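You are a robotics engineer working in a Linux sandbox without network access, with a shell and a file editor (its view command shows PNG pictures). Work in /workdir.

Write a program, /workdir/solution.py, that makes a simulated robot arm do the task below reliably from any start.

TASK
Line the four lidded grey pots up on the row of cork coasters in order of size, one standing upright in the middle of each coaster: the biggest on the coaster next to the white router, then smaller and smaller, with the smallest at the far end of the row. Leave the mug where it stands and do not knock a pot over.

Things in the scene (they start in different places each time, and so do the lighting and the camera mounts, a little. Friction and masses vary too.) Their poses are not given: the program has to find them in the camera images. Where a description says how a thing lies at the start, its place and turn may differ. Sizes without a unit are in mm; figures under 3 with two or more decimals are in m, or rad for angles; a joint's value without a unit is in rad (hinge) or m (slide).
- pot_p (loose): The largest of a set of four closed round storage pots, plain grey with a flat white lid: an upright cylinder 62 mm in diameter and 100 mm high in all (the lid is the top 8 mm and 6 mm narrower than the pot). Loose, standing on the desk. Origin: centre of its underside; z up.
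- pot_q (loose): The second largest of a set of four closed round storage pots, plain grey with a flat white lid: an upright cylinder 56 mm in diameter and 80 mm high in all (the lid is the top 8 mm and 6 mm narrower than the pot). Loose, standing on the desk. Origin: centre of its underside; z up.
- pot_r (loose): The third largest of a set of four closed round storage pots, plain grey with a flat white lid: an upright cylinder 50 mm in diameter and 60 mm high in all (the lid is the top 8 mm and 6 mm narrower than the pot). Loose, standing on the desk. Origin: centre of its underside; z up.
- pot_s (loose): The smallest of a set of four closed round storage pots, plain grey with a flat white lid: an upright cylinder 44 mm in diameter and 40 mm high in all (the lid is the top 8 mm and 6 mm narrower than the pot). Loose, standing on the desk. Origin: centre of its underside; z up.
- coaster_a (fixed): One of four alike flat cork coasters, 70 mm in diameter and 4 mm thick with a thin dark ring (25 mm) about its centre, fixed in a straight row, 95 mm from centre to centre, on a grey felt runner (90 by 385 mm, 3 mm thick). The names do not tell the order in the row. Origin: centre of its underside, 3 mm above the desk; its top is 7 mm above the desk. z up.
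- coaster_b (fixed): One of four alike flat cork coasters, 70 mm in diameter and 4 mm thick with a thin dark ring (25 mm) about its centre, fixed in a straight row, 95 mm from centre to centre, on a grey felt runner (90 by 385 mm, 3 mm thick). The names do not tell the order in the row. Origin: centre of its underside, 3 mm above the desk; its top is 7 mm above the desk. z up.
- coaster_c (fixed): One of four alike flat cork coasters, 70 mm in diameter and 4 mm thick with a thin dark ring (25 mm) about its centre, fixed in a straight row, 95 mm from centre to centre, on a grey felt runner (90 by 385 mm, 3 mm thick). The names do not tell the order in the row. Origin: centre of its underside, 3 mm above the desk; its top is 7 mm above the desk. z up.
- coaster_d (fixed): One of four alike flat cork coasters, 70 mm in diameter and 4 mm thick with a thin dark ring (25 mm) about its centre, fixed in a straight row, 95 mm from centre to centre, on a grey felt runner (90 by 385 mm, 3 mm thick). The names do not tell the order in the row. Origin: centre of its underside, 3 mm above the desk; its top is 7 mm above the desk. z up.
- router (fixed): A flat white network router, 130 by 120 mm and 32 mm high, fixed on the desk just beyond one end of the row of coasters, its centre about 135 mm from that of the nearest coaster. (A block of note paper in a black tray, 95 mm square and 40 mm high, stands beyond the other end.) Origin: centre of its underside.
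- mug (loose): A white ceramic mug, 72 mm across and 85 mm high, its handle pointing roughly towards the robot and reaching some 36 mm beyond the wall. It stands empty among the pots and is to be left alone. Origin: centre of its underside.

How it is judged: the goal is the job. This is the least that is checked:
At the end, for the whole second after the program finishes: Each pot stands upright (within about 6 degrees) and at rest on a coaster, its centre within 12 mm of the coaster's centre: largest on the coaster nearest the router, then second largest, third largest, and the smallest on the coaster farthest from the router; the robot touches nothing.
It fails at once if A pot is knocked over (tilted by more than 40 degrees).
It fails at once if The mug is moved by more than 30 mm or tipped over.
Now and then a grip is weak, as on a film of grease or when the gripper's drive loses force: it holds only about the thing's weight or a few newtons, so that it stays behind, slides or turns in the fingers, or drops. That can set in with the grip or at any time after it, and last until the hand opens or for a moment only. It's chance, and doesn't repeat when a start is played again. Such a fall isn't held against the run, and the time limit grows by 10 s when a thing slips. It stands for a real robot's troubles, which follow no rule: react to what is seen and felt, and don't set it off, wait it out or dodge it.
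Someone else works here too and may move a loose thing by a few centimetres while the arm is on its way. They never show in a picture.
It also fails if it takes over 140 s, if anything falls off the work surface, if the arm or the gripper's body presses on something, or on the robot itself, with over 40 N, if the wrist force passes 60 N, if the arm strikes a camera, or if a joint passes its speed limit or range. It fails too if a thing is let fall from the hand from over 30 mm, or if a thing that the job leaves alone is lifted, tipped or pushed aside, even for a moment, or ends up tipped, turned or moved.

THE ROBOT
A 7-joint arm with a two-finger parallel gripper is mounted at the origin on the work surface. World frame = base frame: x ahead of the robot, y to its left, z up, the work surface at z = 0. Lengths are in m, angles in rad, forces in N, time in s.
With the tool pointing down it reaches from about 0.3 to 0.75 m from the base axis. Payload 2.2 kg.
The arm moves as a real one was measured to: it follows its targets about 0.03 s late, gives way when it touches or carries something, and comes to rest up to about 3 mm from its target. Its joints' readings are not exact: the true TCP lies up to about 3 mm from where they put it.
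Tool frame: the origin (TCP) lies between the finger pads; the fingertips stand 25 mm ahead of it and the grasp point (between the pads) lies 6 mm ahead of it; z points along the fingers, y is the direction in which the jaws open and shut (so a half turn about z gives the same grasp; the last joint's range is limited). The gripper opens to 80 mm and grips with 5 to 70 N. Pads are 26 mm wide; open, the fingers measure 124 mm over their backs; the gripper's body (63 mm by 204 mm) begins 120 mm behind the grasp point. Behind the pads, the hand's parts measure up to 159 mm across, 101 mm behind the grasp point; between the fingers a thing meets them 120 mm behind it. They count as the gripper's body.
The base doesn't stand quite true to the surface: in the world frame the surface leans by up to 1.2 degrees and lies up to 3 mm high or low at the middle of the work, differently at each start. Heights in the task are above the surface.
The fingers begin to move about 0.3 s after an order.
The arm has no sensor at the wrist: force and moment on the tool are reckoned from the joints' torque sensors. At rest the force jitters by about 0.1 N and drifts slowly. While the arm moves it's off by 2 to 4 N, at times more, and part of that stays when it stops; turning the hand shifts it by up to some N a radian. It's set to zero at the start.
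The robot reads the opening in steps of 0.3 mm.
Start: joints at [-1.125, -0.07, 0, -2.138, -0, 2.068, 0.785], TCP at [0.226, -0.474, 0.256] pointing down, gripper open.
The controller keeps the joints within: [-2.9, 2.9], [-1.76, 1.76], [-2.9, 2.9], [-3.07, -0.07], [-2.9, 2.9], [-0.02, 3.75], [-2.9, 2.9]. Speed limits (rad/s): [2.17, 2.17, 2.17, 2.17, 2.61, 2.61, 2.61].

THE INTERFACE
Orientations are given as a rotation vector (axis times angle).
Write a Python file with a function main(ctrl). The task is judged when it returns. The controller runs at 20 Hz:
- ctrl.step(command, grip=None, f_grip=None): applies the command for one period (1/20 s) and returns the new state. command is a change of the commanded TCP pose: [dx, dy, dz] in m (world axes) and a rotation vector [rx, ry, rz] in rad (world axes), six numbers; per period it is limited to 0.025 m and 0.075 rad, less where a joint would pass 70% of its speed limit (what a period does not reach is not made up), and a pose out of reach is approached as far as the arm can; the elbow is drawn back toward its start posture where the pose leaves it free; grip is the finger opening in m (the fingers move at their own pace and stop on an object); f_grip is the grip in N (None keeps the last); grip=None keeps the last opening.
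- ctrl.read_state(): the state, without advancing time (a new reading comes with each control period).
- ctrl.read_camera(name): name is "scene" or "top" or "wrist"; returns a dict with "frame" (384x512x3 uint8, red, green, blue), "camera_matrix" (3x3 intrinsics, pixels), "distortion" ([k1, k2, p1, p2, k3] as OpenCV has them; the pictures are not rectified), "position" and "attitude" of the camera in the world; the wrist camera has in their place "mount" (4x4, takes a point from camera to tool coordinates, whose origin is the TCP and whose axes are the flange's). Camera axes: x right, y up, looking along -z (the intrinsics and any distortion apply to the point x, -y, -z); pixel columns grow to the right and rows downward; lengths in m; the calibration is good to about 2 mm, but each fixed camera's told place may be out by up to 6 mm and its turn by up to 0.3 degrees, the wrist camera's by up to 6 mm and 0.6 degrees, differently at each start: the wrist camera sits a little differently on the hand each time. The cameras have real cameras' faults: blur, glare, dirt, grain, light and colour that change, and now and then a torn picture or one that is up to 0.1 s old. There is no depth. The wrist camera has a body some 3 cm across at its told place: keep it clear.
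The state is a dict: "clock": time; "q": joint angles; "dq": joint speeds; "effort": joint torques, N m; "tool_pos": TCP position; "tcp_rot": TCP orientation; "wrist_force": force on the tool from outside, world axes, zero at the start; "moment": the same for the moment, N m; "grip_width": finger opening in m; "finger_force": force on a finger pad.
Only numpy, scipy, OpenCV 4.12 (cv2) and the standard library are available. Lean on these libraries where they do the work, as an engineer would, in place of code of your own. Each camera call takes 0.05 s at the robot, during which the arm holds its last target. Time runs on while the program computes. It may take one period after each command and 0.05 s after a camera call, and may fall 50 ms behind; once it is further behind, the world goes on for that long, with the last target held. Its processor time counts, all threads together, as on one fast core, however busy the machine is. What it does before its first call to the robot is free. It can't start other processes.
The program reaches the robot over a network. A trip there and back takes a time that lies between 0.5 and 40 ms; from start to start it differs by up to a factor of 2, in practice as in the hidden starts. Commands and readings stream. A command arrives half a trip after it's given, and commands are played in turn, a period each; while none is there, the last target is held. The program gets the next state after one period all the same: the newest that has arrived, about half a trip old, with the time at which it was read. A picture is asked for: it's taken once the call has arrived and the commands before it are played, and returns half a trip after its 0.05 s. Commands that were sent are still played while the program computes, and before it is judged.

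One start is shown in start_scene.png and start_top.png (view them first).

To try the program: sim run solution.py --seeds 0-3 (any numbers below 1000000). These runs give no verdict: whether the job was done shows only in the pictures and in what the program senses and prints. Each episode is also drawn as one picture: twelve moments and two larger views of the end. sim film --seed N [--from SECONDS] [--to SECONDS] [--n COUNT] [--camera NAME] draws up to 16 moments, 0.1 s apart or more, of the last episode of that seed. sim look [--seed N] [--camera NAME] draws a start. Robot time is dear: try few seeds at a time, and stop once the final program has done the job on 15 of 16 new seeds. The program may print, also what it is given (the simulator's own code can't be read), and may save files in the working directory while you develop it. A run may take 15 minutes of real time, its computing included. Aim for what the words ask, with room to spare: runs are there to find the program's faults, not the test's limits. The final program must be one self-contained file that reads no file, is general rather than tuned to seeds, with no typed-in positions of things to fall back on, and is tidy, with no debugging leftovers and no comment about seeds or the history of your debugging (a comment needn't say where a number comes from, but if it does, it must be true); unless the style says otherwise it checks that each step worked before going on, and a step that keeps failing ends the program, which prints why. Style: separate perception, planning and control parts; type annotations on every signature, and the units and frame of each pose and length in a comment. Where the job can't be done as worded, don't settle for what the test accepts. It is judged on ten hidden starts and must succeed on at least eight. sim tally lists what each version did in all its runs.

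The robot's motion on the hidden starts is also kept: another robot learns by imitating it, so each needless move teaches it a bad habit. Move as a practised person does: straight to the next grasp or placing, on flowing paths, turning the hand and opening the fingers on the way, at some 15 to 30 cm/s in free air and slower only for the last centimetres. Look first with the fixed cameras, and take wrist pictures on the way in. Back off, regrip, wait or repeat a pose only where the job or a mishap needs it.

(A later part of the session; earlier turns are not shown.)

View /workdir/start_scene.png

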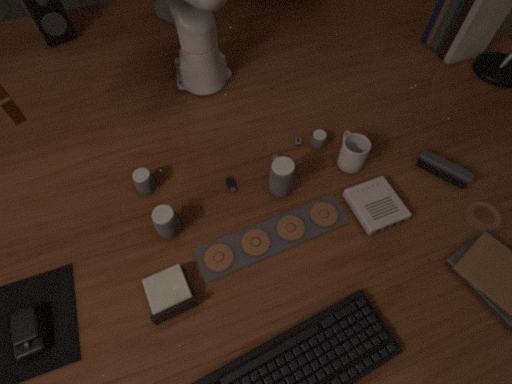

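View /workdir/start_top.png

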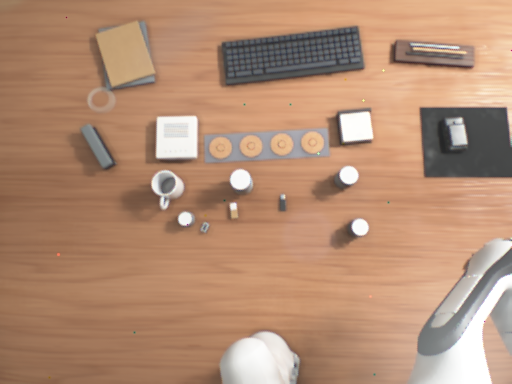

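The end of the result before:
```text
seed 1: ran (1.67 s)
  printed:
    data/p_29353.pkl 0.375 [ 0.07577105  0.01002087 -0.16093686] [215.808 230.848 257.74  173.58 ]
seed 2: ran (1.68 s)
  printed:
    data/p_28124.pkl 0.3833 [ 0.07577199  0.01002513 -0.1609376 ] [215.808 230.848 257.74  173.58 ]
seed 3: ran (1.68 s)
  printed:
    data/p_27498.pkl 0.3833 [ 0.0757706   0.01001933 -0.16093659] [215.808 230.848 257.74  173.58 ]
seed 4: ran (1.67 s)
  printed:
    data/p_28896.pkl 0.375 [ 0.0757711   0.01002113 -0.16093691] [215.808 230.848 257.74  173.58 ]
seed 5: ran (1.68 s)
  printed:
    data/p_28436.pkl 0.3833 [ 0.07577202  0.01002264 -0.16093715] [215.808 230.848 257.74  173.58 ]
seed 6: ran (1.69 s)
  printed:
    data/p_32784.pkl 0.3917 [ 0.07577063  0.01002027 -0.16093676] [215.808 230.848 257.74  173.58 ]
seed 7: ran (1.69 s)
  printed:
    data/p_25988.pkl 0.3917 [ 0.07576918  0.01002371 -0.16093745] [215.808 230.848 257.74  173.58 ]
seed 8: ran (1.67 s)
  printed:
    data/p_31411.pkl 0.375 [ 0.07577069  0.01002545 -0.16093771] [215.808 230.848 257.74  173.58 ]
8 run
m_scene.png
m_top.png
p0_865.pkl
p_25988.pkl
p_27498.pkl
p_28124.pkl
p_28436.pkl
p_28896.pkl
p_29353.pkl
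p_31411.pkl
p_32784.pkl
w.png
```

```bash
cd /workdir; cat > v1.py <<'E'
import cv2,numpy as np,pickle,glob
from scipy.spatial.transform import Rotation as Rot
fs=['p0_865','p_29353','p_28124','p_27498','p_28896','p_28436','p_32784','p_25988','p_31411']
D=[pickle.load(open(f'data/{f}.pkl','rb')) for f in fs]
def rect(c,im,z,res=0.002):
    xs=np.arange(0.75,0.2,-res); ys=np.arange(0.55,-0.55,-res)
    X,Y=np.meshgrid(xs,ys,indexing='ij')
    P=np.stack([X,Y,X*0+z],-1)
    R=Rot.from_rotvec(c['attitude']).as_matrix()@np.diag([1,-1,-1])
    p=(P-c['position'])@R
    u=p[...,:2]/p[...,2:]; r2=(u**2).sum(-1,keepdims=True); k=c['distortion']
    u=u*(1+k[0]*r2+k[1]*r2**2); K=c['camera_matrix']
    return cv2.remap(im,(u[...,0]*K[0,0]+K[0,2]).astype('f4'),(u[...,1]*K[1,1]+K[1,2]).astype('f4'),cv2.INTER_LINEAR)
for n in ['top','scene']:
    ims=[]
    for d in D:
        im=np.median([c['frame'] for c in d[n]],0).astype('f4')
        im=im*110/im.mean()
        ims.append(np.clip(rect(d[n][0],im,0.007),0,255).astype('u1')[...,::-1])
    cv2.imwrite(f'data/r_{n}.png',np.vstack([np.hstack(ims[i:i+3]) for i in (0,3,6)]))
ims=[d['wrist'][0]['frame'][...,::-1] for d in D]
cv2.imwrite(f'data/r_w.png',np.vstack([np.hstack(ims[i:i+3]) for i in (0,3,6)]))
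E
python3 v1.py
```

View /workdir/data/r_top.png

View /workdir/data/r_scene.png

View /workdir/data/r_w.png

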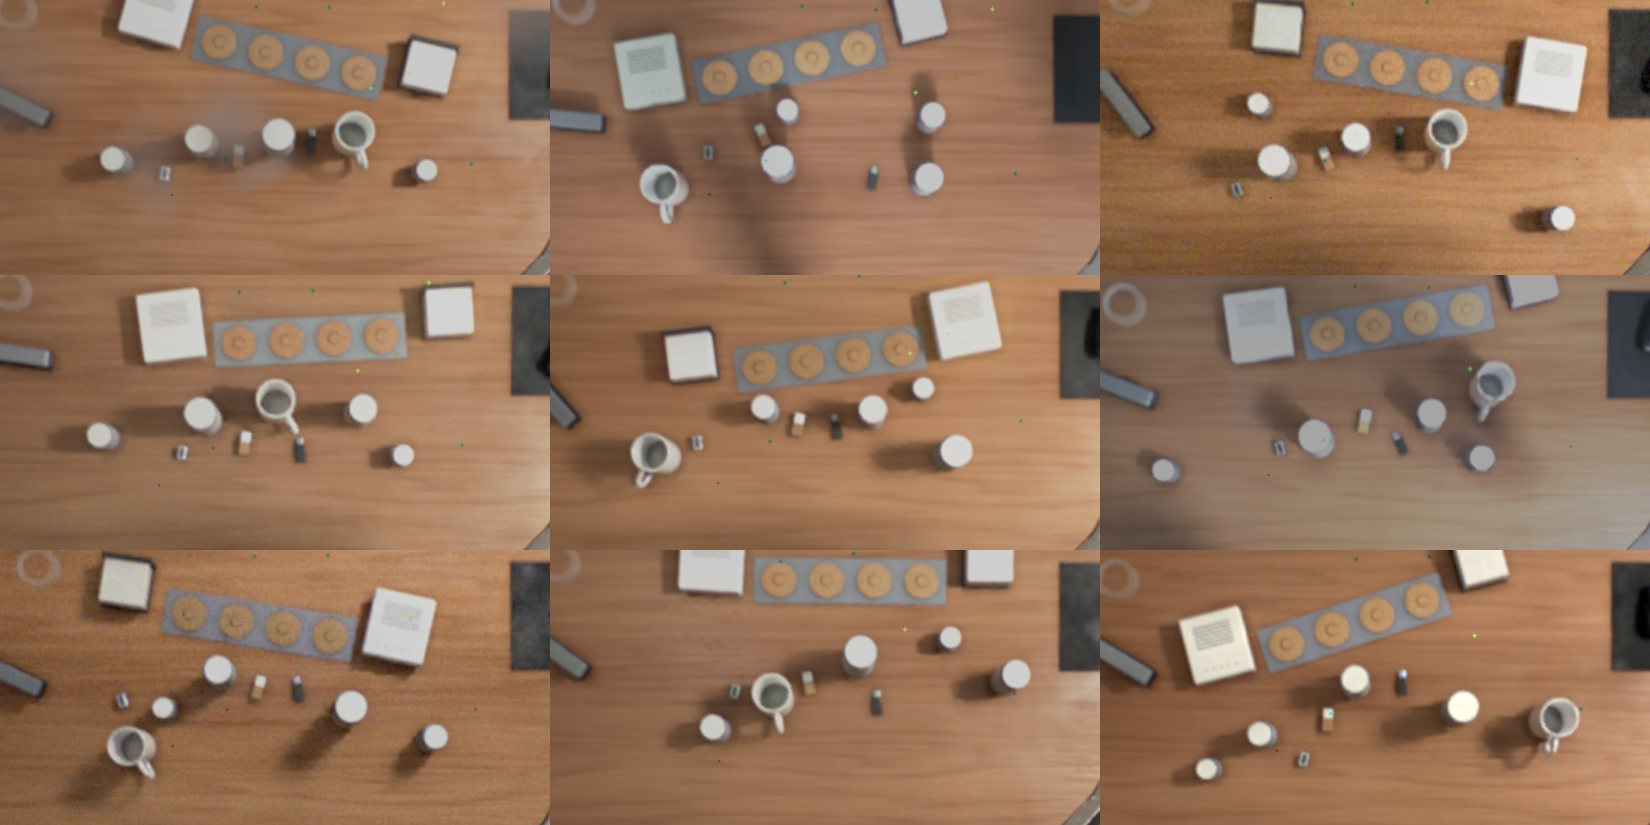

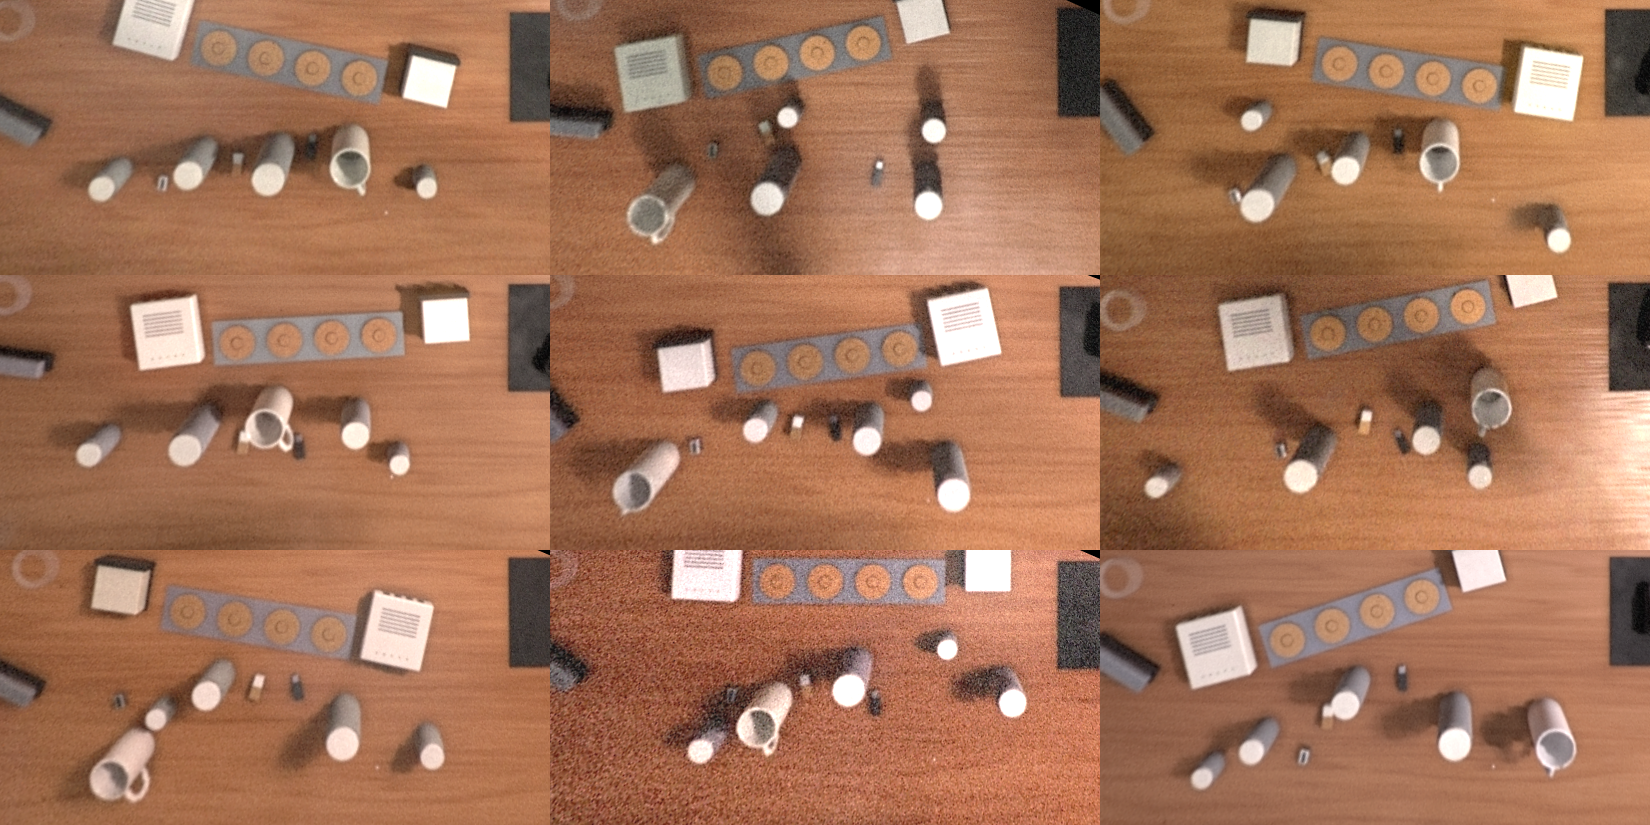

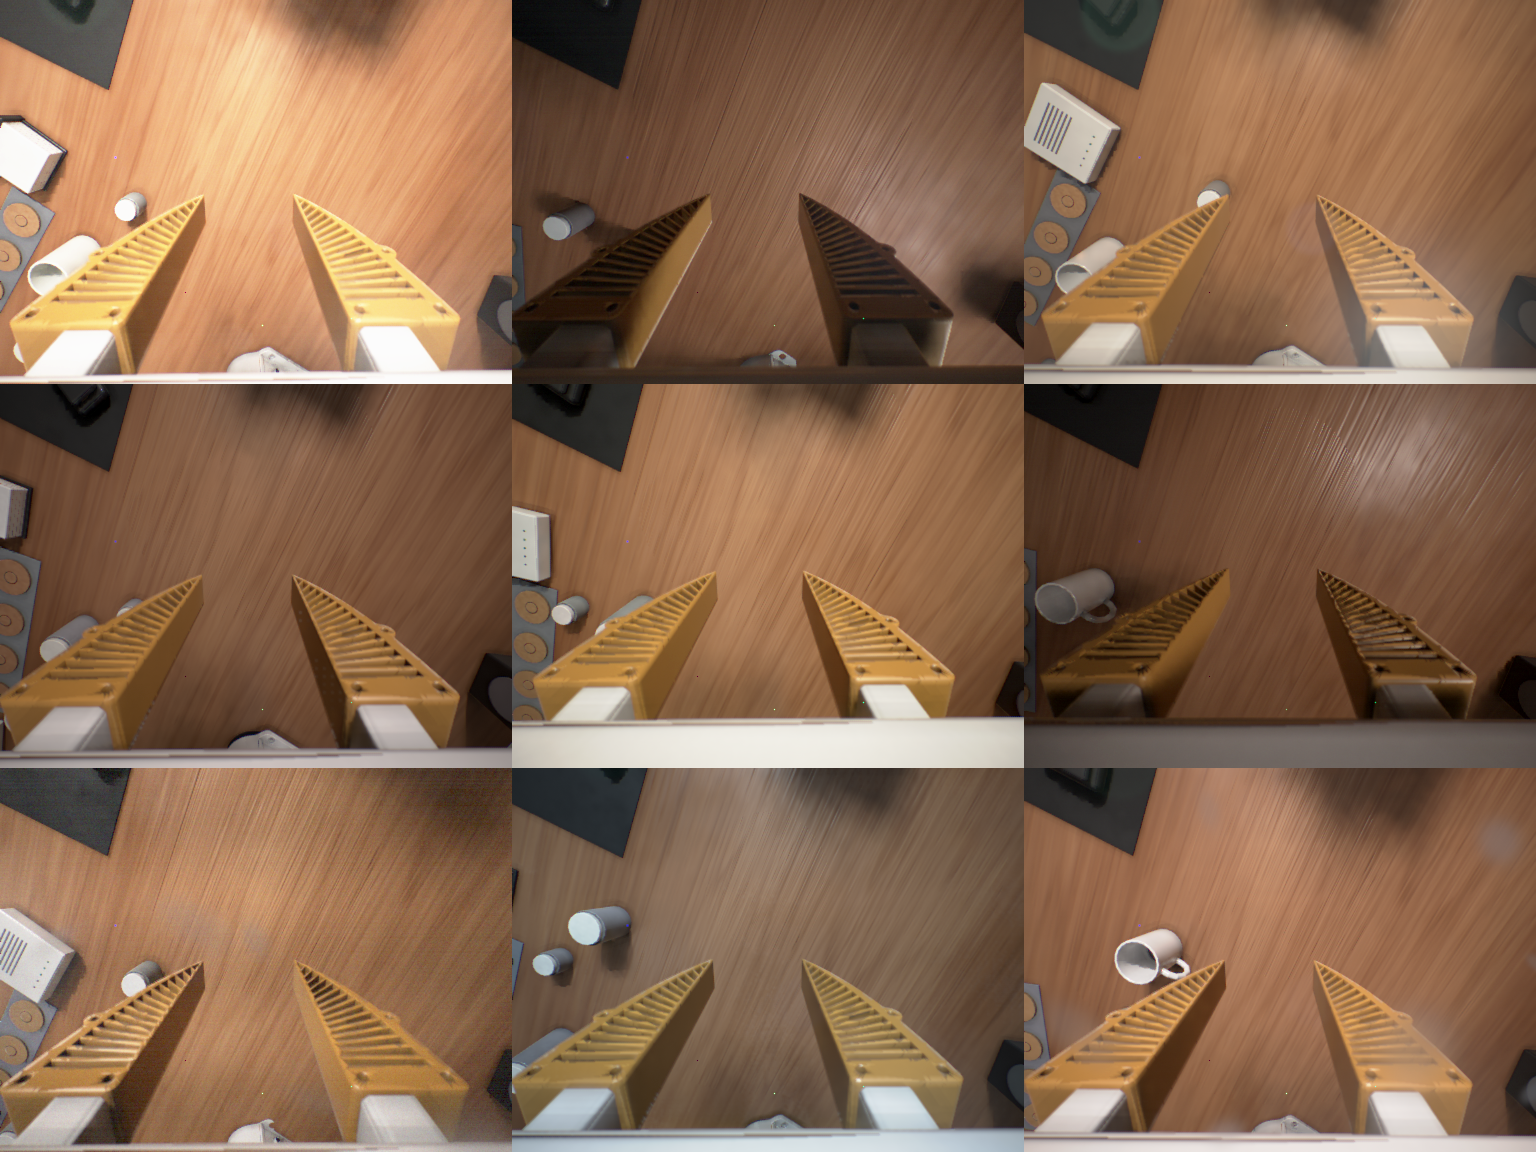

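```bash
cd /workdir; mkdir -p src; cat > src/a_head.py <<'E'
"""Line four lidded pots up on a row of coasters, the biggest next to the router.

Units are m, rad, s and N throughout. Frames:
  world   the robot's base: x ahead, y left, z up
  tool    origin at the TCP, z along the fingers, y along the jaws' travel
  camera  OpenCV's: x right, y down, z along the line of sight
A "pose" is a 4x4 matrix. A "waypoint" is (x, y, z, yaw) of the TCP in the world with the
tool pointing down; yaw is the heading of the tool's x axis.
"""
from __future__ import annotations

import itertools
from dataclasses import dataclass, field
from typing import Any, Callable, Iterable, Sequence

import cv2
import numpy as np
from scipy.interpolate import BSpline
from scipy.spatial.transform import Rotation

Array = np.ndarray

# Sizes, m. The round things are numbered: pots 0-3 (biggest first), mug 4, coasters 5-8
# (from the router's end), so that pot k belongs on coaster COASTERS[k].
POTS, MUG, COASTERS = (0, 1, 2, 3), 4, (5, 6, 7, 8)
NAMES = ("pot_p", "pot_q", "pot_r", "pot_s", "the mug")
RADIUS = np.array([0.031, 0.028, 0.025, 0.022, 0.036] + [0.035] * 4)  # of the body
RIM = RADIUS - np.array([0.003] * 4 + [0.0] * 5)  # radius of the circle seen on top
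HEIGHT = np.array([0.100, 0.080, 0.060, 0.040, 0.085] + [0.007] * 4)  # of that circle
LID_HEIGHT = 0.008
COASTER_TOP = 0.007  # above the desk
COASTER_ALONG = 0.095 * np.array([-1.5, -0.5, 0.5, 1.5])  # from the middle of the row
END_ALONG = COASTER_ALONG[-1] + 0.135  # router or note block, from the middle of the row
FINGERTIP = 0.025  # ahead of the TCP
PAD_HALF_WIDTH = 0.013
FINGER_THICKNESS = 0.022
MAX_OPENING = 0.080


class JobError(Exception):
    """The job cannot go on; the message says why."""


def make_pose(rotvec: Array, position: Array) -> Array:
    """Pose from a rotation vector (rad) and a position (m) given in the same frame."""
    pose = np.eye(4)
    pose[:3, :3] = Rotation.from_rotvec(rotvec).as_matrix()
    pose[:3, 3] = position
    return pose


def transform(pose: Array, points: Array) -> Array:
    """Points (..., 3; m) taken from the pose's own frame into its parent frame."""
    return points @ pose[:3, :3].T + pose[:3, 3]


def heading(angle: Array | float) -> Array:
    """Unit vectors (..., 2) at the given angles (rad) from the x axis."""
    return np.stack([np.cos(angle), np.sin(angle)], axis=-1)

E
cat > src/b_perc.py <<'E'

# ======================================================================================
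# Perception: pictures -> circles -> one estimate of the things and the cameras' errors
# ======================================================================================

SURVEY_CENTRE = np.array([0.5, 0.0])  # middle of the arm's reach, world xy, m
SURVEY_HALF = (0.34, 0.60)  # half size of the searched area, world x and y, m
SURVEY_CELL = 0.002  # m
RAYS = np.linspace(0.0, 2.0 * np.pi, 72, endpoint=False)  # edge search directions, rad


@dataclass
class View:
    """An undistorted picture and where it was taken from."""

    camera: str
    white: Array  # how white each pixel is; lids stand out against wood and grey walls
    warm: Array  # red against blue; cork stands out against the felt
    clear: Array  # 1 where the robot's own fingers are not in the way, else 0
    matrix: Array  # intrinsics, pixels
    pose: Array  # camera in the world as told, m
    lag: Array  # camera's travel in the 0.1 s before, in case the picture is old; world, m


@dataclass
class Circle:
    """A circle fitted to the edges in a picture."""

    centre: Array  # on the plane that was searched, in that plane's parent frame, m
    scale: float  # fitted radius over expected radius
    support: float  # share of the whole outline that lies on the fit


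def make_view(shots: Sequence[dict], camera: str, tool: Array, opening: float, lag: Array) -> View:
    """Merge shots from one place. tool: pose in the world; opening: m; lag: see View."""
    shot = shots[0]
    matrix = np.asarray(shot["camera_matrix"], float)
    frame = shot["frame"]
    if len(shots) == 3:  # the median drops grain and a torn picture
        a, b, c = (s["frame"] for s in shots)
        frame = np.maximum(np.minimum(a, b), np.minimum(np.maximum(a, b), c))
    if np.any(shot["distortion"]):
        frame = cv2.undistort(frame, matrix, np.asarray(shot["distortion"], float))
    red, _, blue = cv2.split(frame.astype(np.float32))
    floor = 0.25 * float(blue.mean()) + 1.0
    white = np.log(blue + floor)
    warm = np.log(red + floor) - white
    clear = np.ones(white.shape, np.float32)
    to_opencv = np.diag([1.0, -1.0, -1.0, 1.0])
    if camera == "wrist":
        mount = np.asarray(shot["mount"], float) @ to_opencv
        pose = tool @ mount
        mask_fingers(clear, matrix, mount, opening)
    else:
        pose = make_pose(shot["attitude"], shot["position"]) @ to_opencv
    return View(camera, white, warm, clear, matrix, pose, lag)


def mask_fingers(clear: Array, matrix: Array, mount: Array, opening: float) -> None:
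    """Zero the fingers' pixels. mount: camera in the tool frame; opening: m."""
    slack = 0.003  # for the mount's error, m
    half, inner = PAD_HALF_WIDTH + slack, opening / 2 - slack
    for side in (-1.0, 1.0):
        corners = np.array([(x, side * y, z) for x in (-half, half) for y, z in (  # tool, m
            (inner, FINGERTIP + slack), (inner + 0.010, FINGERTIP + slack),
            (inner, -0.11), (inner + 0.050, -0.11))])
        rays = transform(np.linalg.inv(mount), corners) @ matrix.T
        outline = cv2.convexHull((rays[:, :2] / rays[:, 2:]).astype(np.int32))
        cv2.fillConvexPoly(clear, outline, 0.0)


def homography(view: View, camera: Array, plane: Array) -> Array:
    """Maps (x, y, 1) on a plane (m) to pixels. camera, plane: poses in one frame."""
    return view.matrix @ (np.linalg.inv(camera) @ plane)[:3, [0, 1, 3]]


def flatten(image: Array, to_pixels: Array, half: tuple[float, float], cell: float,
            border: int = cv2.BORDER_REPLICATE) -> Array:
    """Resample onto a plane; columns run along its x, rows along its y. half, cell: m."""
    nx, ny = (round(h / cell) for h in half)
    grid = np.array([[cell, 0.0, -nx * cell], [0.0, cell, -ny * cell], [0.0, 0.0, 1.0]])
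    return cv2.warpPerspective(image, to_pixels @ grid, (2 * nx + 1, 2 * ny + 1),
                               flags=cv2.INTER_LINEAR | cv2.WARP_INVERSE_MAP, borderMode=border)


def peak(score: Array, cell: float) -> tuple[Array, float]:
    """The highest score's place (m from the middle of a flattened map) and its value."""
    _, best, _, place = cv2.minMaxLoc(score)
    return (np.array(place) - np.array(score.shape[::-1]) // 2) * cell, best


def disc_score(patch: Array, radius: float, cell: float, clear: Array | float = 1.0) -> Array:
    """How far (up to 1) each cell is the centre of a bright disc. radius, cell: m."""
    smooth = cv2.GaussianBlur(patch, (0, 0), 1.0)
    gx, gy = cv2.Sobel(smooth, -1, 1, 0), cv2.Sobel(smooth, -1, 0, 1)
    size = cv2.magnitude(gx, gy)
    gain = clear / np.sqrt(size ** 2 + (2.5 * np.median(size[::3, ::3])) ** 2 + 1e-4)
    reach = int(radius / cell) + 3
    y, x = np.mgrid[-reach:reach + 1, -reach:reach + 1].astype(np.float32)
    distance = np.hypot(x, y) + 1e-6
    ring = np.exp(-(distance - radius / cell) ** 2)
    inward = (-ring / ring.sum() / distance).astype(np.float32)
    return cv2.filter2D(gx * gain, -1, inward * x) + cv2.filter2D(gy * gain, -1, inward * y)


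def fit_circle(view: View, image: Array, camera: Array, plane: Array, guess: Array,
               radius: float) -> Circle | None:
    """Fit a bright disc's outline. camera, plane: poses in one frame; guess: plane xy, m."""
    to_pixels = homography(view, camera, plane)
    pixel = float(np.linalg.norm(plane[:3, 3] - camera[:3, 3])) / view.matrix[0, 0]  # m
    step = pixel / 3
    offsets = step * np.arange(-12, 13)
    design = np.c_[heading(RAYS), np.ones(len(RAYS))]
    circle = np.r_[guess, radius]
    rays = np.arange(len(RAYS))
    for tolerance in (1.5 * pixel, 0.8 * pixel):
        points = circle[:2] + heading(RAYS)[:, None] * (circle[2] + offsets)[None, :, None]
        where = cv2.perspectiveTransform(points, to_pixels).astype(np.float32)
        profile = cv2.remap(image, where, None, cv2.INTER_LINEAR, borderMode=cv2.BORDER_REPLICATE)
        visible = cv2.remap(view.clear, where, None, cv2.INTER_NEAREST)[:, 6:-6].min(axis=1) > 0
        fall = -np.gradient(cv2.GaussianBlur(np.exp(profile), (0, 0), 1.5, sigmaY=0.7), axis=1)
        at = 1 + np.argmax((fall * np.exp(-(offsets / (3 * pixel)) ** 2))[:, 1:-1], axis=1)
        before, edge, after = (fall[rays, at + k] for k in (-1, 0, 1))
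        found = offsets[at] + step * np.clip(
            0.5 * (after - before) / np.maximum(2 * edge - before - after, 1e-9), -1.0, 1.0)
        usable = visible & (edge > 0.012 * np.exp(profile[:, :6]).mean(axis=1))
        if usable.sum() < len(RAYS) / 3:
            return None
        weight = usable.astype(float)
        for _ in range(6):
            shift = np.linalg.lstsq(design * weight[:, None], found * weight, rcond=None)[0]
            miss = (found - design @ shift) / tolerance
            weight = usable / (1.0 + (1.5 * miss) ** 2)
        circle = circle + shift
    support = float(np.mean(usable & (np.abs(miss) < 1.0)))
    return Circle(transform(plane, np.r_[circle[:2], 0.0]), circle[2] / radius, support)


class World:
    """Kalman filter over the cameras' errors, the desk's plane and the things' places."""

    CAMERA = {"top": 0, "scene": 6, "wrist": 12}  # shift (m) and turn (rad), camera frame
    DESK = 18  # world z at SURVEY_CENTRE (m), slope along x and along y
    ROW = 21  # middle (world xy, m) and heading away from the router (rad)
    LOOSE = 24  # world xy (m) of each pot's and of the mug's underside
    UNKNOWN = 0.05  # standard deviation of a place that is not yet measured, m

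    def __init__(self) -> None:
        fixed, wrist = [0.0035] * 3 + [0.003] * 3, [0.0035] * 3 + [0.006] * 3
        spread = np.array(fixed + fixed + wrist + [0.002, 0.011, 0.011] + [self.UNKNOWN] * 13)
        self.state = np.zeros(len(spread))
        self.covariance = np.diag(spread ** 2)

    def place(self, thing: int) -> Array:
        """World xy (m) of the middle of a thing's underside."""
        return self.places(self.state)[thing]

    def places(self, state: Array) -> Array:
        """World xy (m) of all round things under the given state."""
        row = state[self.ROW:self.ROW + 2] + COASTER_ALONG[:, None] * heading(state[self.ROW + 2])
        return np.vstack([state[self.LOOSE:].reshape(-1, 2), row])

    def row(self) -> tuple[Array, float]:
        """The row's middle (world xy, m) and its heading away from the router (rad)."""
        return self.state[self.ROW:self.ROW + 2].copy(), float(self.state[self.ROW + 2])

    def desk(self, xy: Array) -> Array:
        """World z (m) of the desk at world xy (..., 2; m)."""
        return self.state[self.DESK] + (xy - SURVEY_CENTRE) @ self.state[self.DESK + 1:self.ROW]

    def seats(self) -> Array:
        """Height above the desk (m) of what each thing stands on."""
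        places = self.places(self.state)
        apart = np.linalg.norm(places[:, None] - places[None, COASTERS], axis=2).min(axis=1)
        return np.where((apart < 0.045) & (np.arange(len(places)) <= MUG), COASTER_TOP, 0.0)

    def rims(self, state: Array, seats: Array) -> Array:
        """World centres (m) of the circles on top of all round things."""
        places, slope = self.places(state), state[self.DESK + 1:self.ROW]
        feet = np.c_[places, state[self.DESK] + (places - SURVEY_CENTRE) @ slope]
        return feet + (HEIGHT + seats)[:, None] * np.r_[-slope, 1.0]

    def rim(self, thing: int) -> Array:
        """World centre (m) of the circle on top of a thing."""
        return self.rims(self.state, self.seats())[thing]

    def camera(self, view: View, state: Array | None = None) -> Array:
        """Corrected pose of a view's camera in the world."""
        error = (self.state if state is None else state)[self.CAMERA[view.camera]:][:6]
        return view.pose @ make_pose(error[3:], error[:3])

    def relocate(self, thing: int, xy: Array, spread: float = UNKNOWN) -> None:
        """Start a loose thing afresh at world xy (m), known to within spread (m)."""
        part = slice(self.LOOSE + 2 * thing, self.LOOSE + 2 * thing + 2)
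        self.state[part] = xy
        self.covariance[part, :] = self.covariance[:, part] = 0.0
        self.covariance[part, part] = spread ** 2 * np.eye(2)

    def absorb(self, view: View, circles: dict[int, Circle]) -> None:
        """Update with the circles (world frame) that were fitted in one view."""
        if not circles:
            return
        things, seats, focal = list(circles), self.seats(), view.matrix[0, 0]

        def sight(points: Array, camera: Array) -> Array:
            """Direction and log depth of world points (m) from a camera pose."""
            local = (points - camera[:3, 3]) @ camera[:3, :3]
            return np.c_[local[:, :2] / local[:, 2:], np.log(local[:, 2])]

        def expected(state: Array) -> Array:
            return sight(self.rims(state, seats)[things], self.camera(view, state)).ravel()

        seen = sight(np.array([c.centre for c in circles.values()]), self.camera(view))
        rim_pixels = focal * RIM[things] / np.exp(seen[:, 2])
        seen[:, 2] -= np.log([c.scale for c in circles.values()])
        pixels = np.array([(1.5 if t == MUG else 0.5) / circles[t].support ** 2 for t in things])
        noise = np.diag(np.c_[pixels / focal, pixels / focal, 2 * pixels / rim_pixels].ravel() ** 2)
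        jacobian = self.jacobian(expected)
        if view.camera == "wrist":  # the arm's pose is uncertain for the picture as a whole
            lag = 0.4 * view.lag @ view.pose[:3, :3]
            by_shift = jacobian[:, self.CAMERA["wrist"]:][:, :3]
            noise += by_shift @ (0.001 ** 2 * np.eye(3) + np.outer(lag, lag)) @ by_shift.T
        self.correct(seen.ravel() - expected(self.state), jacobian, noise)

    def centre_between_jaws(self, pot: int, tool: Array) -> None:
        """Update with the fact that a gripped pot is midway between the jaws (tool: world)."""
        def sideways(state: Array) -> Array:
            return np.array([(self.places(state)[pot] - tool[:2, 3]) @ tool[:2, 1]])

        self.correct(-sideways(self.state), self.jacobian(sideways), np.array([[0.001 ** 2]]))

    def jacobian(self, function: Callable[[Array], Array]) -> Array:
        """Derivative of a function of the state."""
        base, step = function(self.state), 1e-6
        nudged = self.state + step * np.eye(len(self.state))
        return np.array([(function(state) - base) / step for state in nudged]).T

    def correct(self, surprise: Array, jacobian: Array, noise: Array) -> None:
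        """Kalman update; readings far from what was expected are trusted less."""
        spread = jacobian @ self.covariance @ jacobian.T
        inverse = np.linalg.inv(spread + noise)
        outlier = (inverse @ surprise) ** 2 / np.diag(inverse)
        noise = noise + np.diag(np.maximum(outlier / 6.0 - 1.0, 0.0) * 4.0 / np.diag(inverse))
        gain = self.covariance @ jacobian.T @ np.linalg.inv(spread + noise)
        self.state = self.state + gain @ surprise
        self.covariance = self.covariance - gain @ jacobian @ self.covariance
        self.covariance = (self.covariance + self.covariance.T) / 2


def level_plane(world: World, xy: Array, height: float, turn: float = 0.0) -> Array:
    """Pose (world) of a level plane at xy (m), height (m) above the desk, turned (rad)."""
    return make_pose(np.array([0.0, 0.0, turn]), np.r_[xy, world.desk(xy) + height])


def thing_score(view: View, thing: int, to_pixels: Array, half: tuple[float, float],
                cell: float) -> Array:
    """Map of how well a thing's top circle fits each place on a plane. half, cell: m."""
    patch = flatten(view.warm if thing in COASTERS else view.white, to_pixels, half, cell)
    clear = flatten(view.clear, to_pixels, half, cell, cv2.BORDER_CONSTANT)
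    score = disc_score(patch, RIM[thing], cell, clear)
    if thing == MUG:  # a bright rim round a darker hollow
        score = 0.6 * (score - disc_score(patch, RIM[thing] - 0.008, cell, clear))
    return score


def survey_score(world: World, views: Sequence[View], thing: int) -> Array:
    """thing_score over the whole reach, averaged over views that may disagree a little."""
    plane = level_plane(world, SURVEY_CENTRE, HEIGHT[thing])
    first, *others = (thing_score(view, thing, homography(view, world.camera(view), plane),
                                  SURVEY_HALF, SURVEY_CELL) for view in views)
    slack = cv2.getStructuringElement(cv2.MORPH_ELLIPSE, (15, 15))
    return (first + sum(cv2.dilate(score, slack) for score in others)) / len(views)


def find_row(world: World, views: Sequence[View]) -> None:
    """Find the coasters and which end the router is at."""
    score = survey_score(world, views, COASTERS[0])
    padded = np.pad(score, round(COASTER_ALONG[-1] / SURVEY_CELL) + 1)
    pad = (padded.shape[0] - score.shape[0]) // 2
    candidates = []
    for angle in np.radians(np.arange(0.0, 180.0, 1.0)):
        shifts = pad + np.round(COASTER_ALONG[:, None] * heading(angle) / SURVEY_CELL).astype(int)
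        total = sum(padded[y:y + score.shape[0], x:x + score.shape[1]] for x, y in shifts)
        candidates.append((*peak(total, SURVEY_CELL), angle))
    middle, best, angle = max(candidates, key=lambda candidate: candidate[1])
    if best < 4 * 0.4:
        raise JobError("the row of coasters is not to be seen")
    middle = middle + SURVEY_CENTRE
    near, far = (sum(router_score(world, view, middle + end * heading(angle), angle)
                     for view in views) for end in (-END_ALONG, END_ALONG))
    world.state[World.ROW:World.LOOSE] = np.r_[middle, angle + (np.pi if far > near else 0.0)]


def router_score(world: World, view: View, xy: Array, angle: float) -> float:
    """Contrast of a router-sized white square near world xy (m), turned by angle (rad)."""
    cell = 0.004
    to_pixels = homography(view, world.camera(view), level_plane(world, xy, 0.032, angle))
    patch = flatten(view.white, to_pixels, (0.1, 0.1), cell)
    out = np.abs(np.mgrid[-20:21, -20:21]).max(axis=0) * cell  # from the square's middle, m
    inside, outside = (out > 0.046) & (out < 0.058), out > 0.070
    kernel = (inside / inside.sum() - outside / outside.sum()).astype(np.float32)
    return float(cv2.matchTemplate(patch, kernel, cv2.TM_CCORR).max())


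def find_loose(world: World, views: Sequence[View]) -> None:
    """Find the pots and the mug anywhere in reach; lid size and height tell the pots apart."""
    scores = {thing: survey_score(world, views, thing) for thing in (*POTS, MUG)}
    middle = np.array(scores[MUG].shape[::-1]) // 2
    while scores:
        peaks = {thing: peak(score, SURVEY_CELL) for thing, score in scores.items()}
        thing = max(peaks, key=lambda t: peaks[t][1])
        xy, best = peaks[thing]
        if best < 0.4:
            raise JobError(f"{NAMES[thing]} is not to be seen standing upright")
        world.relocate(thing, SURVEY_CENTRE + xy)
        del scores[thing]
        taken = tuple(int(v) for v in middle + np.round(xy / SURVEY_CELL))
        for score in scores.values():
            cv2.circle(score, taken, round(0.045 / SURVEY_CELL), 0.0, -1)


def find_near(world: World, view: View, thing: int, reach: float) -> Circle | None:
    """A thing's top circle (world) within reach (m) of where it is believed to be."""
    camera, rims = world.camera(view), world.rims(world.state, world.seats())
    local = transform(np.linalg.inv(camera), rims[thing])
    if local[2] < 0.08 or np.abs(local[:2]).max() > 1.3 * local[2]:
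        return None
    plane, cell = make_pose(np.zeros(3), rims[thing]), 0.0015
    half = reach + RIM[thing] + 4 * cell
    score = thing_score(view, thing, homography(view, camera, plane), (half, half), cell)
    middle = score.shape[0] // 2
    allowed = cv2.circle(np.zeros_like(score), (middle, middle), round(reach / cell), 1.0, -1)
    if thing not in COASTERS:
        for other in {*POTS, MUG} - {thing}:  # as seen on this plane, they are taken
            ray = rims[other] - camera[:3, 3]
            xy = (camera[:3, 3] + ray * (rims[thing, 2] - camera[2, 3]) / ray[2] - rims[thing])[:2]
            taken = tuple(int(v) for v in np.clip(middle + xy / cell, -1e4, 1e4))
            cv2.circle(allowed, taken, round(0.015 / cell), 0.0, -1)
    guess, best = peak(score * allowed, cell)
    if best < 0.35:
        return None
    image = view.warm if thing in COASTERS else view.white
    circle = fit_circle(view, image, camera, plane, guess, RIM[thing])
    if circle is None or circle.support < 0.55 or abs(circle.scale - 1.0) > 0.1:
        return None
    return circle


def survey(world: World, views: Sequence[View]) -> None:
    """Locate the loose things from the fixed cameras, and refine the row with them."""
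    find_loose(world, views)
    for view in views:
        circles = {thing: find_near(world, view, thing, 0.022) for thing in range(len(RIM))}
        world.absorb(view, {thing: c for thing, c in circles.items() if c is not None})

E
cat > t1.py <<'E'
import pickle,time,numpy as np,cv2
cv2.setNumThreads(1)
open('perc.py','w').write(open('src/a_head.py').read()+open('src/b_perc.py').read())
from perc import *
import perc
np.set_printoptions(precision=3,suppress=True,linewidth=200)
fs=['p0_865','p_29353','p_28124','p_27498','p_28896','p_28436','p_32784','p_25988','p_31411']
ims=[]
for f in fs:
    d=pickle.load(open(f'data/{f}.pkl','rb'))
    t=time.process_time()
    V=[make_view(d[n],n,np.eye(4),0.08,np.zeros(3)) for n in ['top','scene']]
    w=World(); find_row(w,V); t1=time.process_time()-t; survey(w,V)
    print(f,'t',t1,time.process_time()-t,'desk',w.state[18:21],'row',w.state[21:24])
    m,a=w.row()
    print(' router',[[round(router_score(w,v,m+e*heading(a),a),2) for v in V] for e in (-END_ALONG,END_ALONG)])
    P=w.places(w.state)
    for k in range(5):
        s=survey_score(w,V,k); 
        vals=[]
        for j in range(5):
            c=np.round((P[j]-SURVEY_CENTRE)/SURVEY_CELL).astype(int)+np.array(s.shape[::-1])//2
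            vals.append(s[c[1]-15:c[1]+15,c[0]-15:c[0]+15].max()); s[c[1]-15:c[1]+15,c[0]-15:c[0]+15]=0
        print('  ',k,P[k],np.array(vals),'else %.2f'%s.max())
    for v in V:
        cs=[find_near(w,v,k,0.022) for k in range(9)]
        print('  ',v.camera,' | '.join('None' if c is None else '%.2f %.2f %.1f'%(c.scale,c.support,1000*np.linalg.norm(c.centre-w.rim(k))) for k,c in enumerate(cs)))
E
python3 t1.py
```

```text
p0_865 t 0.10267953899999993 0.421064409 desk [ 0.001 -0.009  0.009] row [ 0.632 -0.027  4.5  ]
 router [[0.6, 0.46], [0.33, 0.53]]
   0 [ 0.461 -0.007] [0.978 0.94  0.584 0.303 0.361] else 0.52
   1 [0.456 0.142] [0.851 0.968 0.949 0.499 0.522] else 0.49
   2 [0.421 0.308] [0.607 0.845 0.964 0.949 0.534] else 0.68
   3 [ 0.404 -0.296] [0.595 0.568 0.824 0.98  0.535] else 0.72
   4 [ 0.471 -0.151] [0.179 0.163 0.146 0.148 0.988] else 0.52
   top 1.03 1.00 0.5 | 1.01 1.00 0.7 | 1.03 1.00 0.3 | 1.05 1.00 0.3 | 1.04 0.96 0.6 | 0.98 1.00 0.3 | 0.99 1.00 0.3 | 0.99 1.00 0.7 | 0.99 1.00 0.9
   scene 1.01 1.00 0.5 | 1.02 1.00 0.5 | 1.03 1.00 0.3 | 1.01 1.00 0.3 | 1.02 0.94 0.5 | 1.01 0.74 1.9 | 0.98 0.92 1.1 | 0.97 0.88 0.7 | 0.97 0.96 1.0
p_29353 t 0.09484789000000005 0.4203826199999998 desk [-0.001 -0.016  0.   ] row [0.632 0.068 4.926]
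 router [[0.52, 0.52], [0.33, 0.38]]
   0 [0.421 0.084] [0.977 0.887 0.546 0.371 0.469] else 0.51
   1 [ 0.393 -0.2  ] [0.728 0.959 0.939 0.61  0.489] else 0.47
   2 [ 0.515 -0.211] [0.561 0.752 0.977 0.962 0.469] else 0.68
   3 [0.528 0.069] [0.488 0.56  0.83  0.977 0.529] else 0.71
   4 [0.379 0.304] [0.206 0.177 0.196 0.258 0.917] else 0.52
   top 1.05 1.00 0.8 | 1.08 0.90 0.1 | 1.10 1.00 0.3 | None | 1.04 0.85 1.5 | 1.00 1.00 0.3 | 1.00 1.00 0.3 | 1.01 1.00 0.9 | 1.01 1.00 1.1
   scene 1.01 1.00 1.2 | 0.99 1.00 0.2 | 1.00 1.00 0.2 | 1.00 1.00 0.1 | 1.04 0.96 1.4 | 1.02 0.76 0.7 | 0.98 0.79 2.2 | 0.99 0.81 0.7 | 0.97 0.88 1.1
p_28124 t 0.09178115000000009 0.41113928 desk [-0.    -0.002  0.012] row [ 0.604 -0.069  1.403]
 router [[0.7, 0.73], [0.32, 0.47]]
   0 [0.414 0.189] [0.946 0.926 0.383 0.387 0.374] else 0.50
   1 [0.46  0.039] [0.726 0.962 0.824 0.574 0.37 ] else 0.57
   2 [ 0.311 -0.356] [0.517 0.793 0.964 0.952 0.416] else 0.69
   3 [0.531 0.229] [0.543 0.569 0.881 0.958 0.509] else 0.70
   4 [ 0.476 -0.132] [0.145 0.164 0.156 0.189 0.94 ] else 0.43
   top 1.02 1.00 0.6 | 1.04 1.00 0.4 | 1.03 1.00 0.6 | 1.04 1.00 1.0 | 1.04 0.96 0.6 | 0.99 1.00 0.6 | 0.98 0.96 0.3 | 0.98 1.00 0.9 | 1.00 1.00 0.6
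   scene 1.02 0.96 0.6 | 1.00 1.00 0.5 | 1.00 1.00 0.8 | 1.03 1.00 0.7 | 1.01 0.94 0.6 | 1.03 0.90 1.0 | 0.96 0.86 1.5 | 0.97 0.90 0.5 | 0.97 0.78 0.6
p_27498 t 0.0934252299999998 0.41250646999999985 desk [-0.001  0.004  0.001] row [ 0.622 -0.065  4.764]
 router [[0.62, 0.74], [0.35, 0.48]]
   0 [0.459 0.14 ] [0.962 0.939 0.539 0.278 0.342] else 0.48
   1 [ 0.471 -0.163] [0.824 0.977 0.93  0.525 0.46 ] else 0.54
   2 [0.423 0.339] [0.579 0.891 0.957 0.921 0.499] else 0.73
   3 [ 0.389 -0.247] [0.6   0.545 0.845 0.975 0.522] else 0.76
   4 [0.488 0.001] [0.141 0.151 0.148 0.156 0.984] else 0.54
   top 1.04 0.93 0.5 | 1.05 1.00 0.2 | 1.04 1.00 0.3 | 1.07 1.00 0.7 | 1.04 0.93 0.4 | 0.97 1.00 0.4 | 0.97 1.00 0.4 | 0.97 1.00 0.4 | 0.97 1.00 0.6
   scene 1.01 1.00 0.3 | 0.99 1.00 0.1 | 1.03 1.00 0.4 | 0.99 1.00 0.6 | 1.01 0.90 0.3 | 0.96 0.96 0.7 | 0.97 0.97 0.4 | 0.97 0.96 0.6 | 0.98 0.99 0.8
p_28896 t 0.09167671999999971 0.40236455999999965 desk [-0.    -0.012 -0.001] row [ 0.587 -0.007  1.704]
 router [[0.64, 0.64], [0.35, 0.53]]
   0 [ 0.39  -0.242] [0.97  0.935 0.497 0.37  0.361] else 0.54
   1 [ 0.471 -0.089] [0.766 0.974 0.937 0.562 0.533] else 0.58
   2 [0.478 0.119] [0.509 0.846 0.962 0.946 0.606] else 0.64
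   3 [ 0.52 -0.19] [0.464 0.521 0.815 0.974 0.647] else 0.69
   4 [0.387 0.326] [0.181 0.202 0.184 0.156 0.834] else 0.52
   top 1.04 1.00 0.9 | 1.04 1.00 0.6 | 1.04 0.93 1.2 | 1.07 1.00 0.2 | 1.04 0.81 1.5 | 0.97 1.00 1.0 | 0.97 1.00 0.9 | 0.97 1.00 0.7 | 0.97 1.00 0.4
   scene 1.01 1.00 0.8 | 1.01 1.00 0.5 | 1.01 1.00 0.9 | 1.01 1.00 0.2 | 1.04 0.82 2.4 | 0.99 0.94 1.4 | 0.99 0.85 1.1 | 0.97 0.89 1.3 | 0.99 0.82 0.6
p_28436 t 0.09079426000000002 0.4080916099999996 desk [-0.001 -0.011  0.008] row [ 0.661 -0.044  4.895]
 router [[0.49, 0.74], [0.3, 0.48]]
   0 [0.416 0.111] [0.916 0.923 0.509 0.365 0.376] else 0.53
   1 [ 0.464 -0.107] [0.66  0.968 0.904 0.677 0.474] else 0.56
   2 [ 0.383 -0.205] [0.484 0.797 0.962 0.948 0.473] else 0.64
   3 [0.354 0.411] [0.47  0.546 0.824 0.937 0.546] else 0.73
   4 [ 0.524 -0.226] [0.19  0.185 0.153 0.198 0.903] else 0.59
   top 1.09 0.78 1.2 | 1.08 0.93 0.6 | 1.08 1.00 0.7 | None | 1.05 0.96 0.6 | 0.99 1.00 0.5 | 0.99 1.00 0.4 | 1.00 1.00 0.9 | 1.00 1.00 1.2
   scene 1.02 1.00 0.6 | 1.00 1.00 0.4 | 0.99 1.00 0.5 | 1.05 0.97 0.1 | 1.01 1.00 0.4 | 0.99 0.83 1.9 | 1.00 0.81 1.4 | 0.98 0.82 1.6 | 0.99 0.94 1.6
p_32784 t 0.09129077999999957 0.4012404699999994 desk [ 0.    -0.011  0.002] row [0.604 0.033 1.416]
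 router [[0.65, 0.44], [0.24, 0.35]]
   0 [ 0.43 -0.14] [0.965 0.945 0.555 0.601 0.52 ] else 0.47
   1 [0.502 0.108] [0.79  0.959 0.94  0.648 0.56 ] else 0.54
   2 [ 0.377 -0.305] [0.544 0.794 0.958 0.954 0.522] else 0.66
   3 [0.434 0.219] [0.531 0.61  0.805 0.967 0.536] else 0.68
   4 [0.358 0.275] [0.141 0.184 0.183 0.214 0.787] else 0.47
   top 1.03 1.00 0.4 | 1.03 1.00 0.4 | 1.04 1.00 0.2 | 1.05 1.00 0.6 | 1.04 0.79 0.5 | 0.98 1.00 0.6 | 0.96 1.00 1.1 | 0.96 0.96 0.5 | 0.96 1.00 0.7
   scene 1.02 0.97 0.5 | 1.03 1.00 0.4 | 1.03 1.00 0.2 | 1.04 1.00 0.9 | 1.06 0.72 0.9 | 1.01 0.85 0.5 | 0.98 0.83 1.2 | 0.96 0.92 0.2 | 0.95 0.85 1.0
p_25988 t 0.09358607999999968 0.4020587199999994 desk [-0.     0.     0.007] row [ 0.689 -0.048  4.706]
 router [[0.57, 0.76], [0.38, 0.39]]
   0 [ 0.524 -0.065] [0.937 0.813 0.547 0.294 0.378] else 0.44
   1 [ 0.488 -0.359] [0.718 0.941 0.893 0.533 0.413] else 0.45
   2 [0.39  0.216] [0.481 0.804 0.915 0.884 0.421] else 0.59
   3 [ 0.567 -0.243] [0.472 0.507 0.731 0.941 0.472] else 0.64
   4 [0.45  0.099] [0.139 0.125 0.162 0.171 0.887] else 0.57
   top 1.06 1.00 0.2 | 1.05 1.00 0.5 | 1.07 1.00 0.6 | 1.08 1.00 0.3 | 1.04 0.90 0.2 | 0.99 1.00 0.3 | 0.99 1.00 0.2 | 0.99 1.00 0.5 | 0.99 1.00 0.4
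   scene 1.00 1.00 0.2 | 0.99 1.00 0.3 | 1.02 0.94 0.8 | 1.00 1.00 0.1 | 1.04 0.90 0.1 | 0.97 0.76 1.6 | 0.99 0.85 0.9 | 0.98 0.85 0.3 | 0.99 0.88 0.8
p_31411 t 0.09524911000000014 0.4157442299999996 desk [-0.001 -0.007 -0.006] row [0.61  0.043 5.025]
 router [[0.7, 0.65], [0.42, 0.47]]
   0 [ 0.43 -0.16] [0.986 0.903 0.563 0.34  0.386] else 0.58
   1 [0.484 0.04 ] [0.865 0.958 0.958 0.611 0.49 ] else 0.64
   2 [0.382 0.222] [0.571 0.868 0.974 0.956 0.471] else 0.70
   3 [0.315 0.329] [0.597 0.642 0.88  0.972 0.561] else 0.75
   4 [ 0.412 -0.342] [0.139 0.171 0.199 0.184 1.008] else 0.55
   top 1.02 1.00 0.5 | 1.02 1.00 0.3 | 1.02 1.00 0.4 | 1.02 1.00 0.5 | 1.03 1.00 0.2 | 0.97 1.00 0.2 | 0.98 1.00 0.3 | 0.98 1.00 0.4 | 0.98 1.00 0.4
   scene 1.01 1.00 0.4 | 1.01 0.94 0.3 | 1.04 1.00 0.4 | 1.05 1.00 0.5 | 1.02 0.96 0.2 | 0.97 0.88 1.5 | 0.98 1.00 0.5 | 0.99 1.00 0.1 | 0.99 0.97 0.7
```

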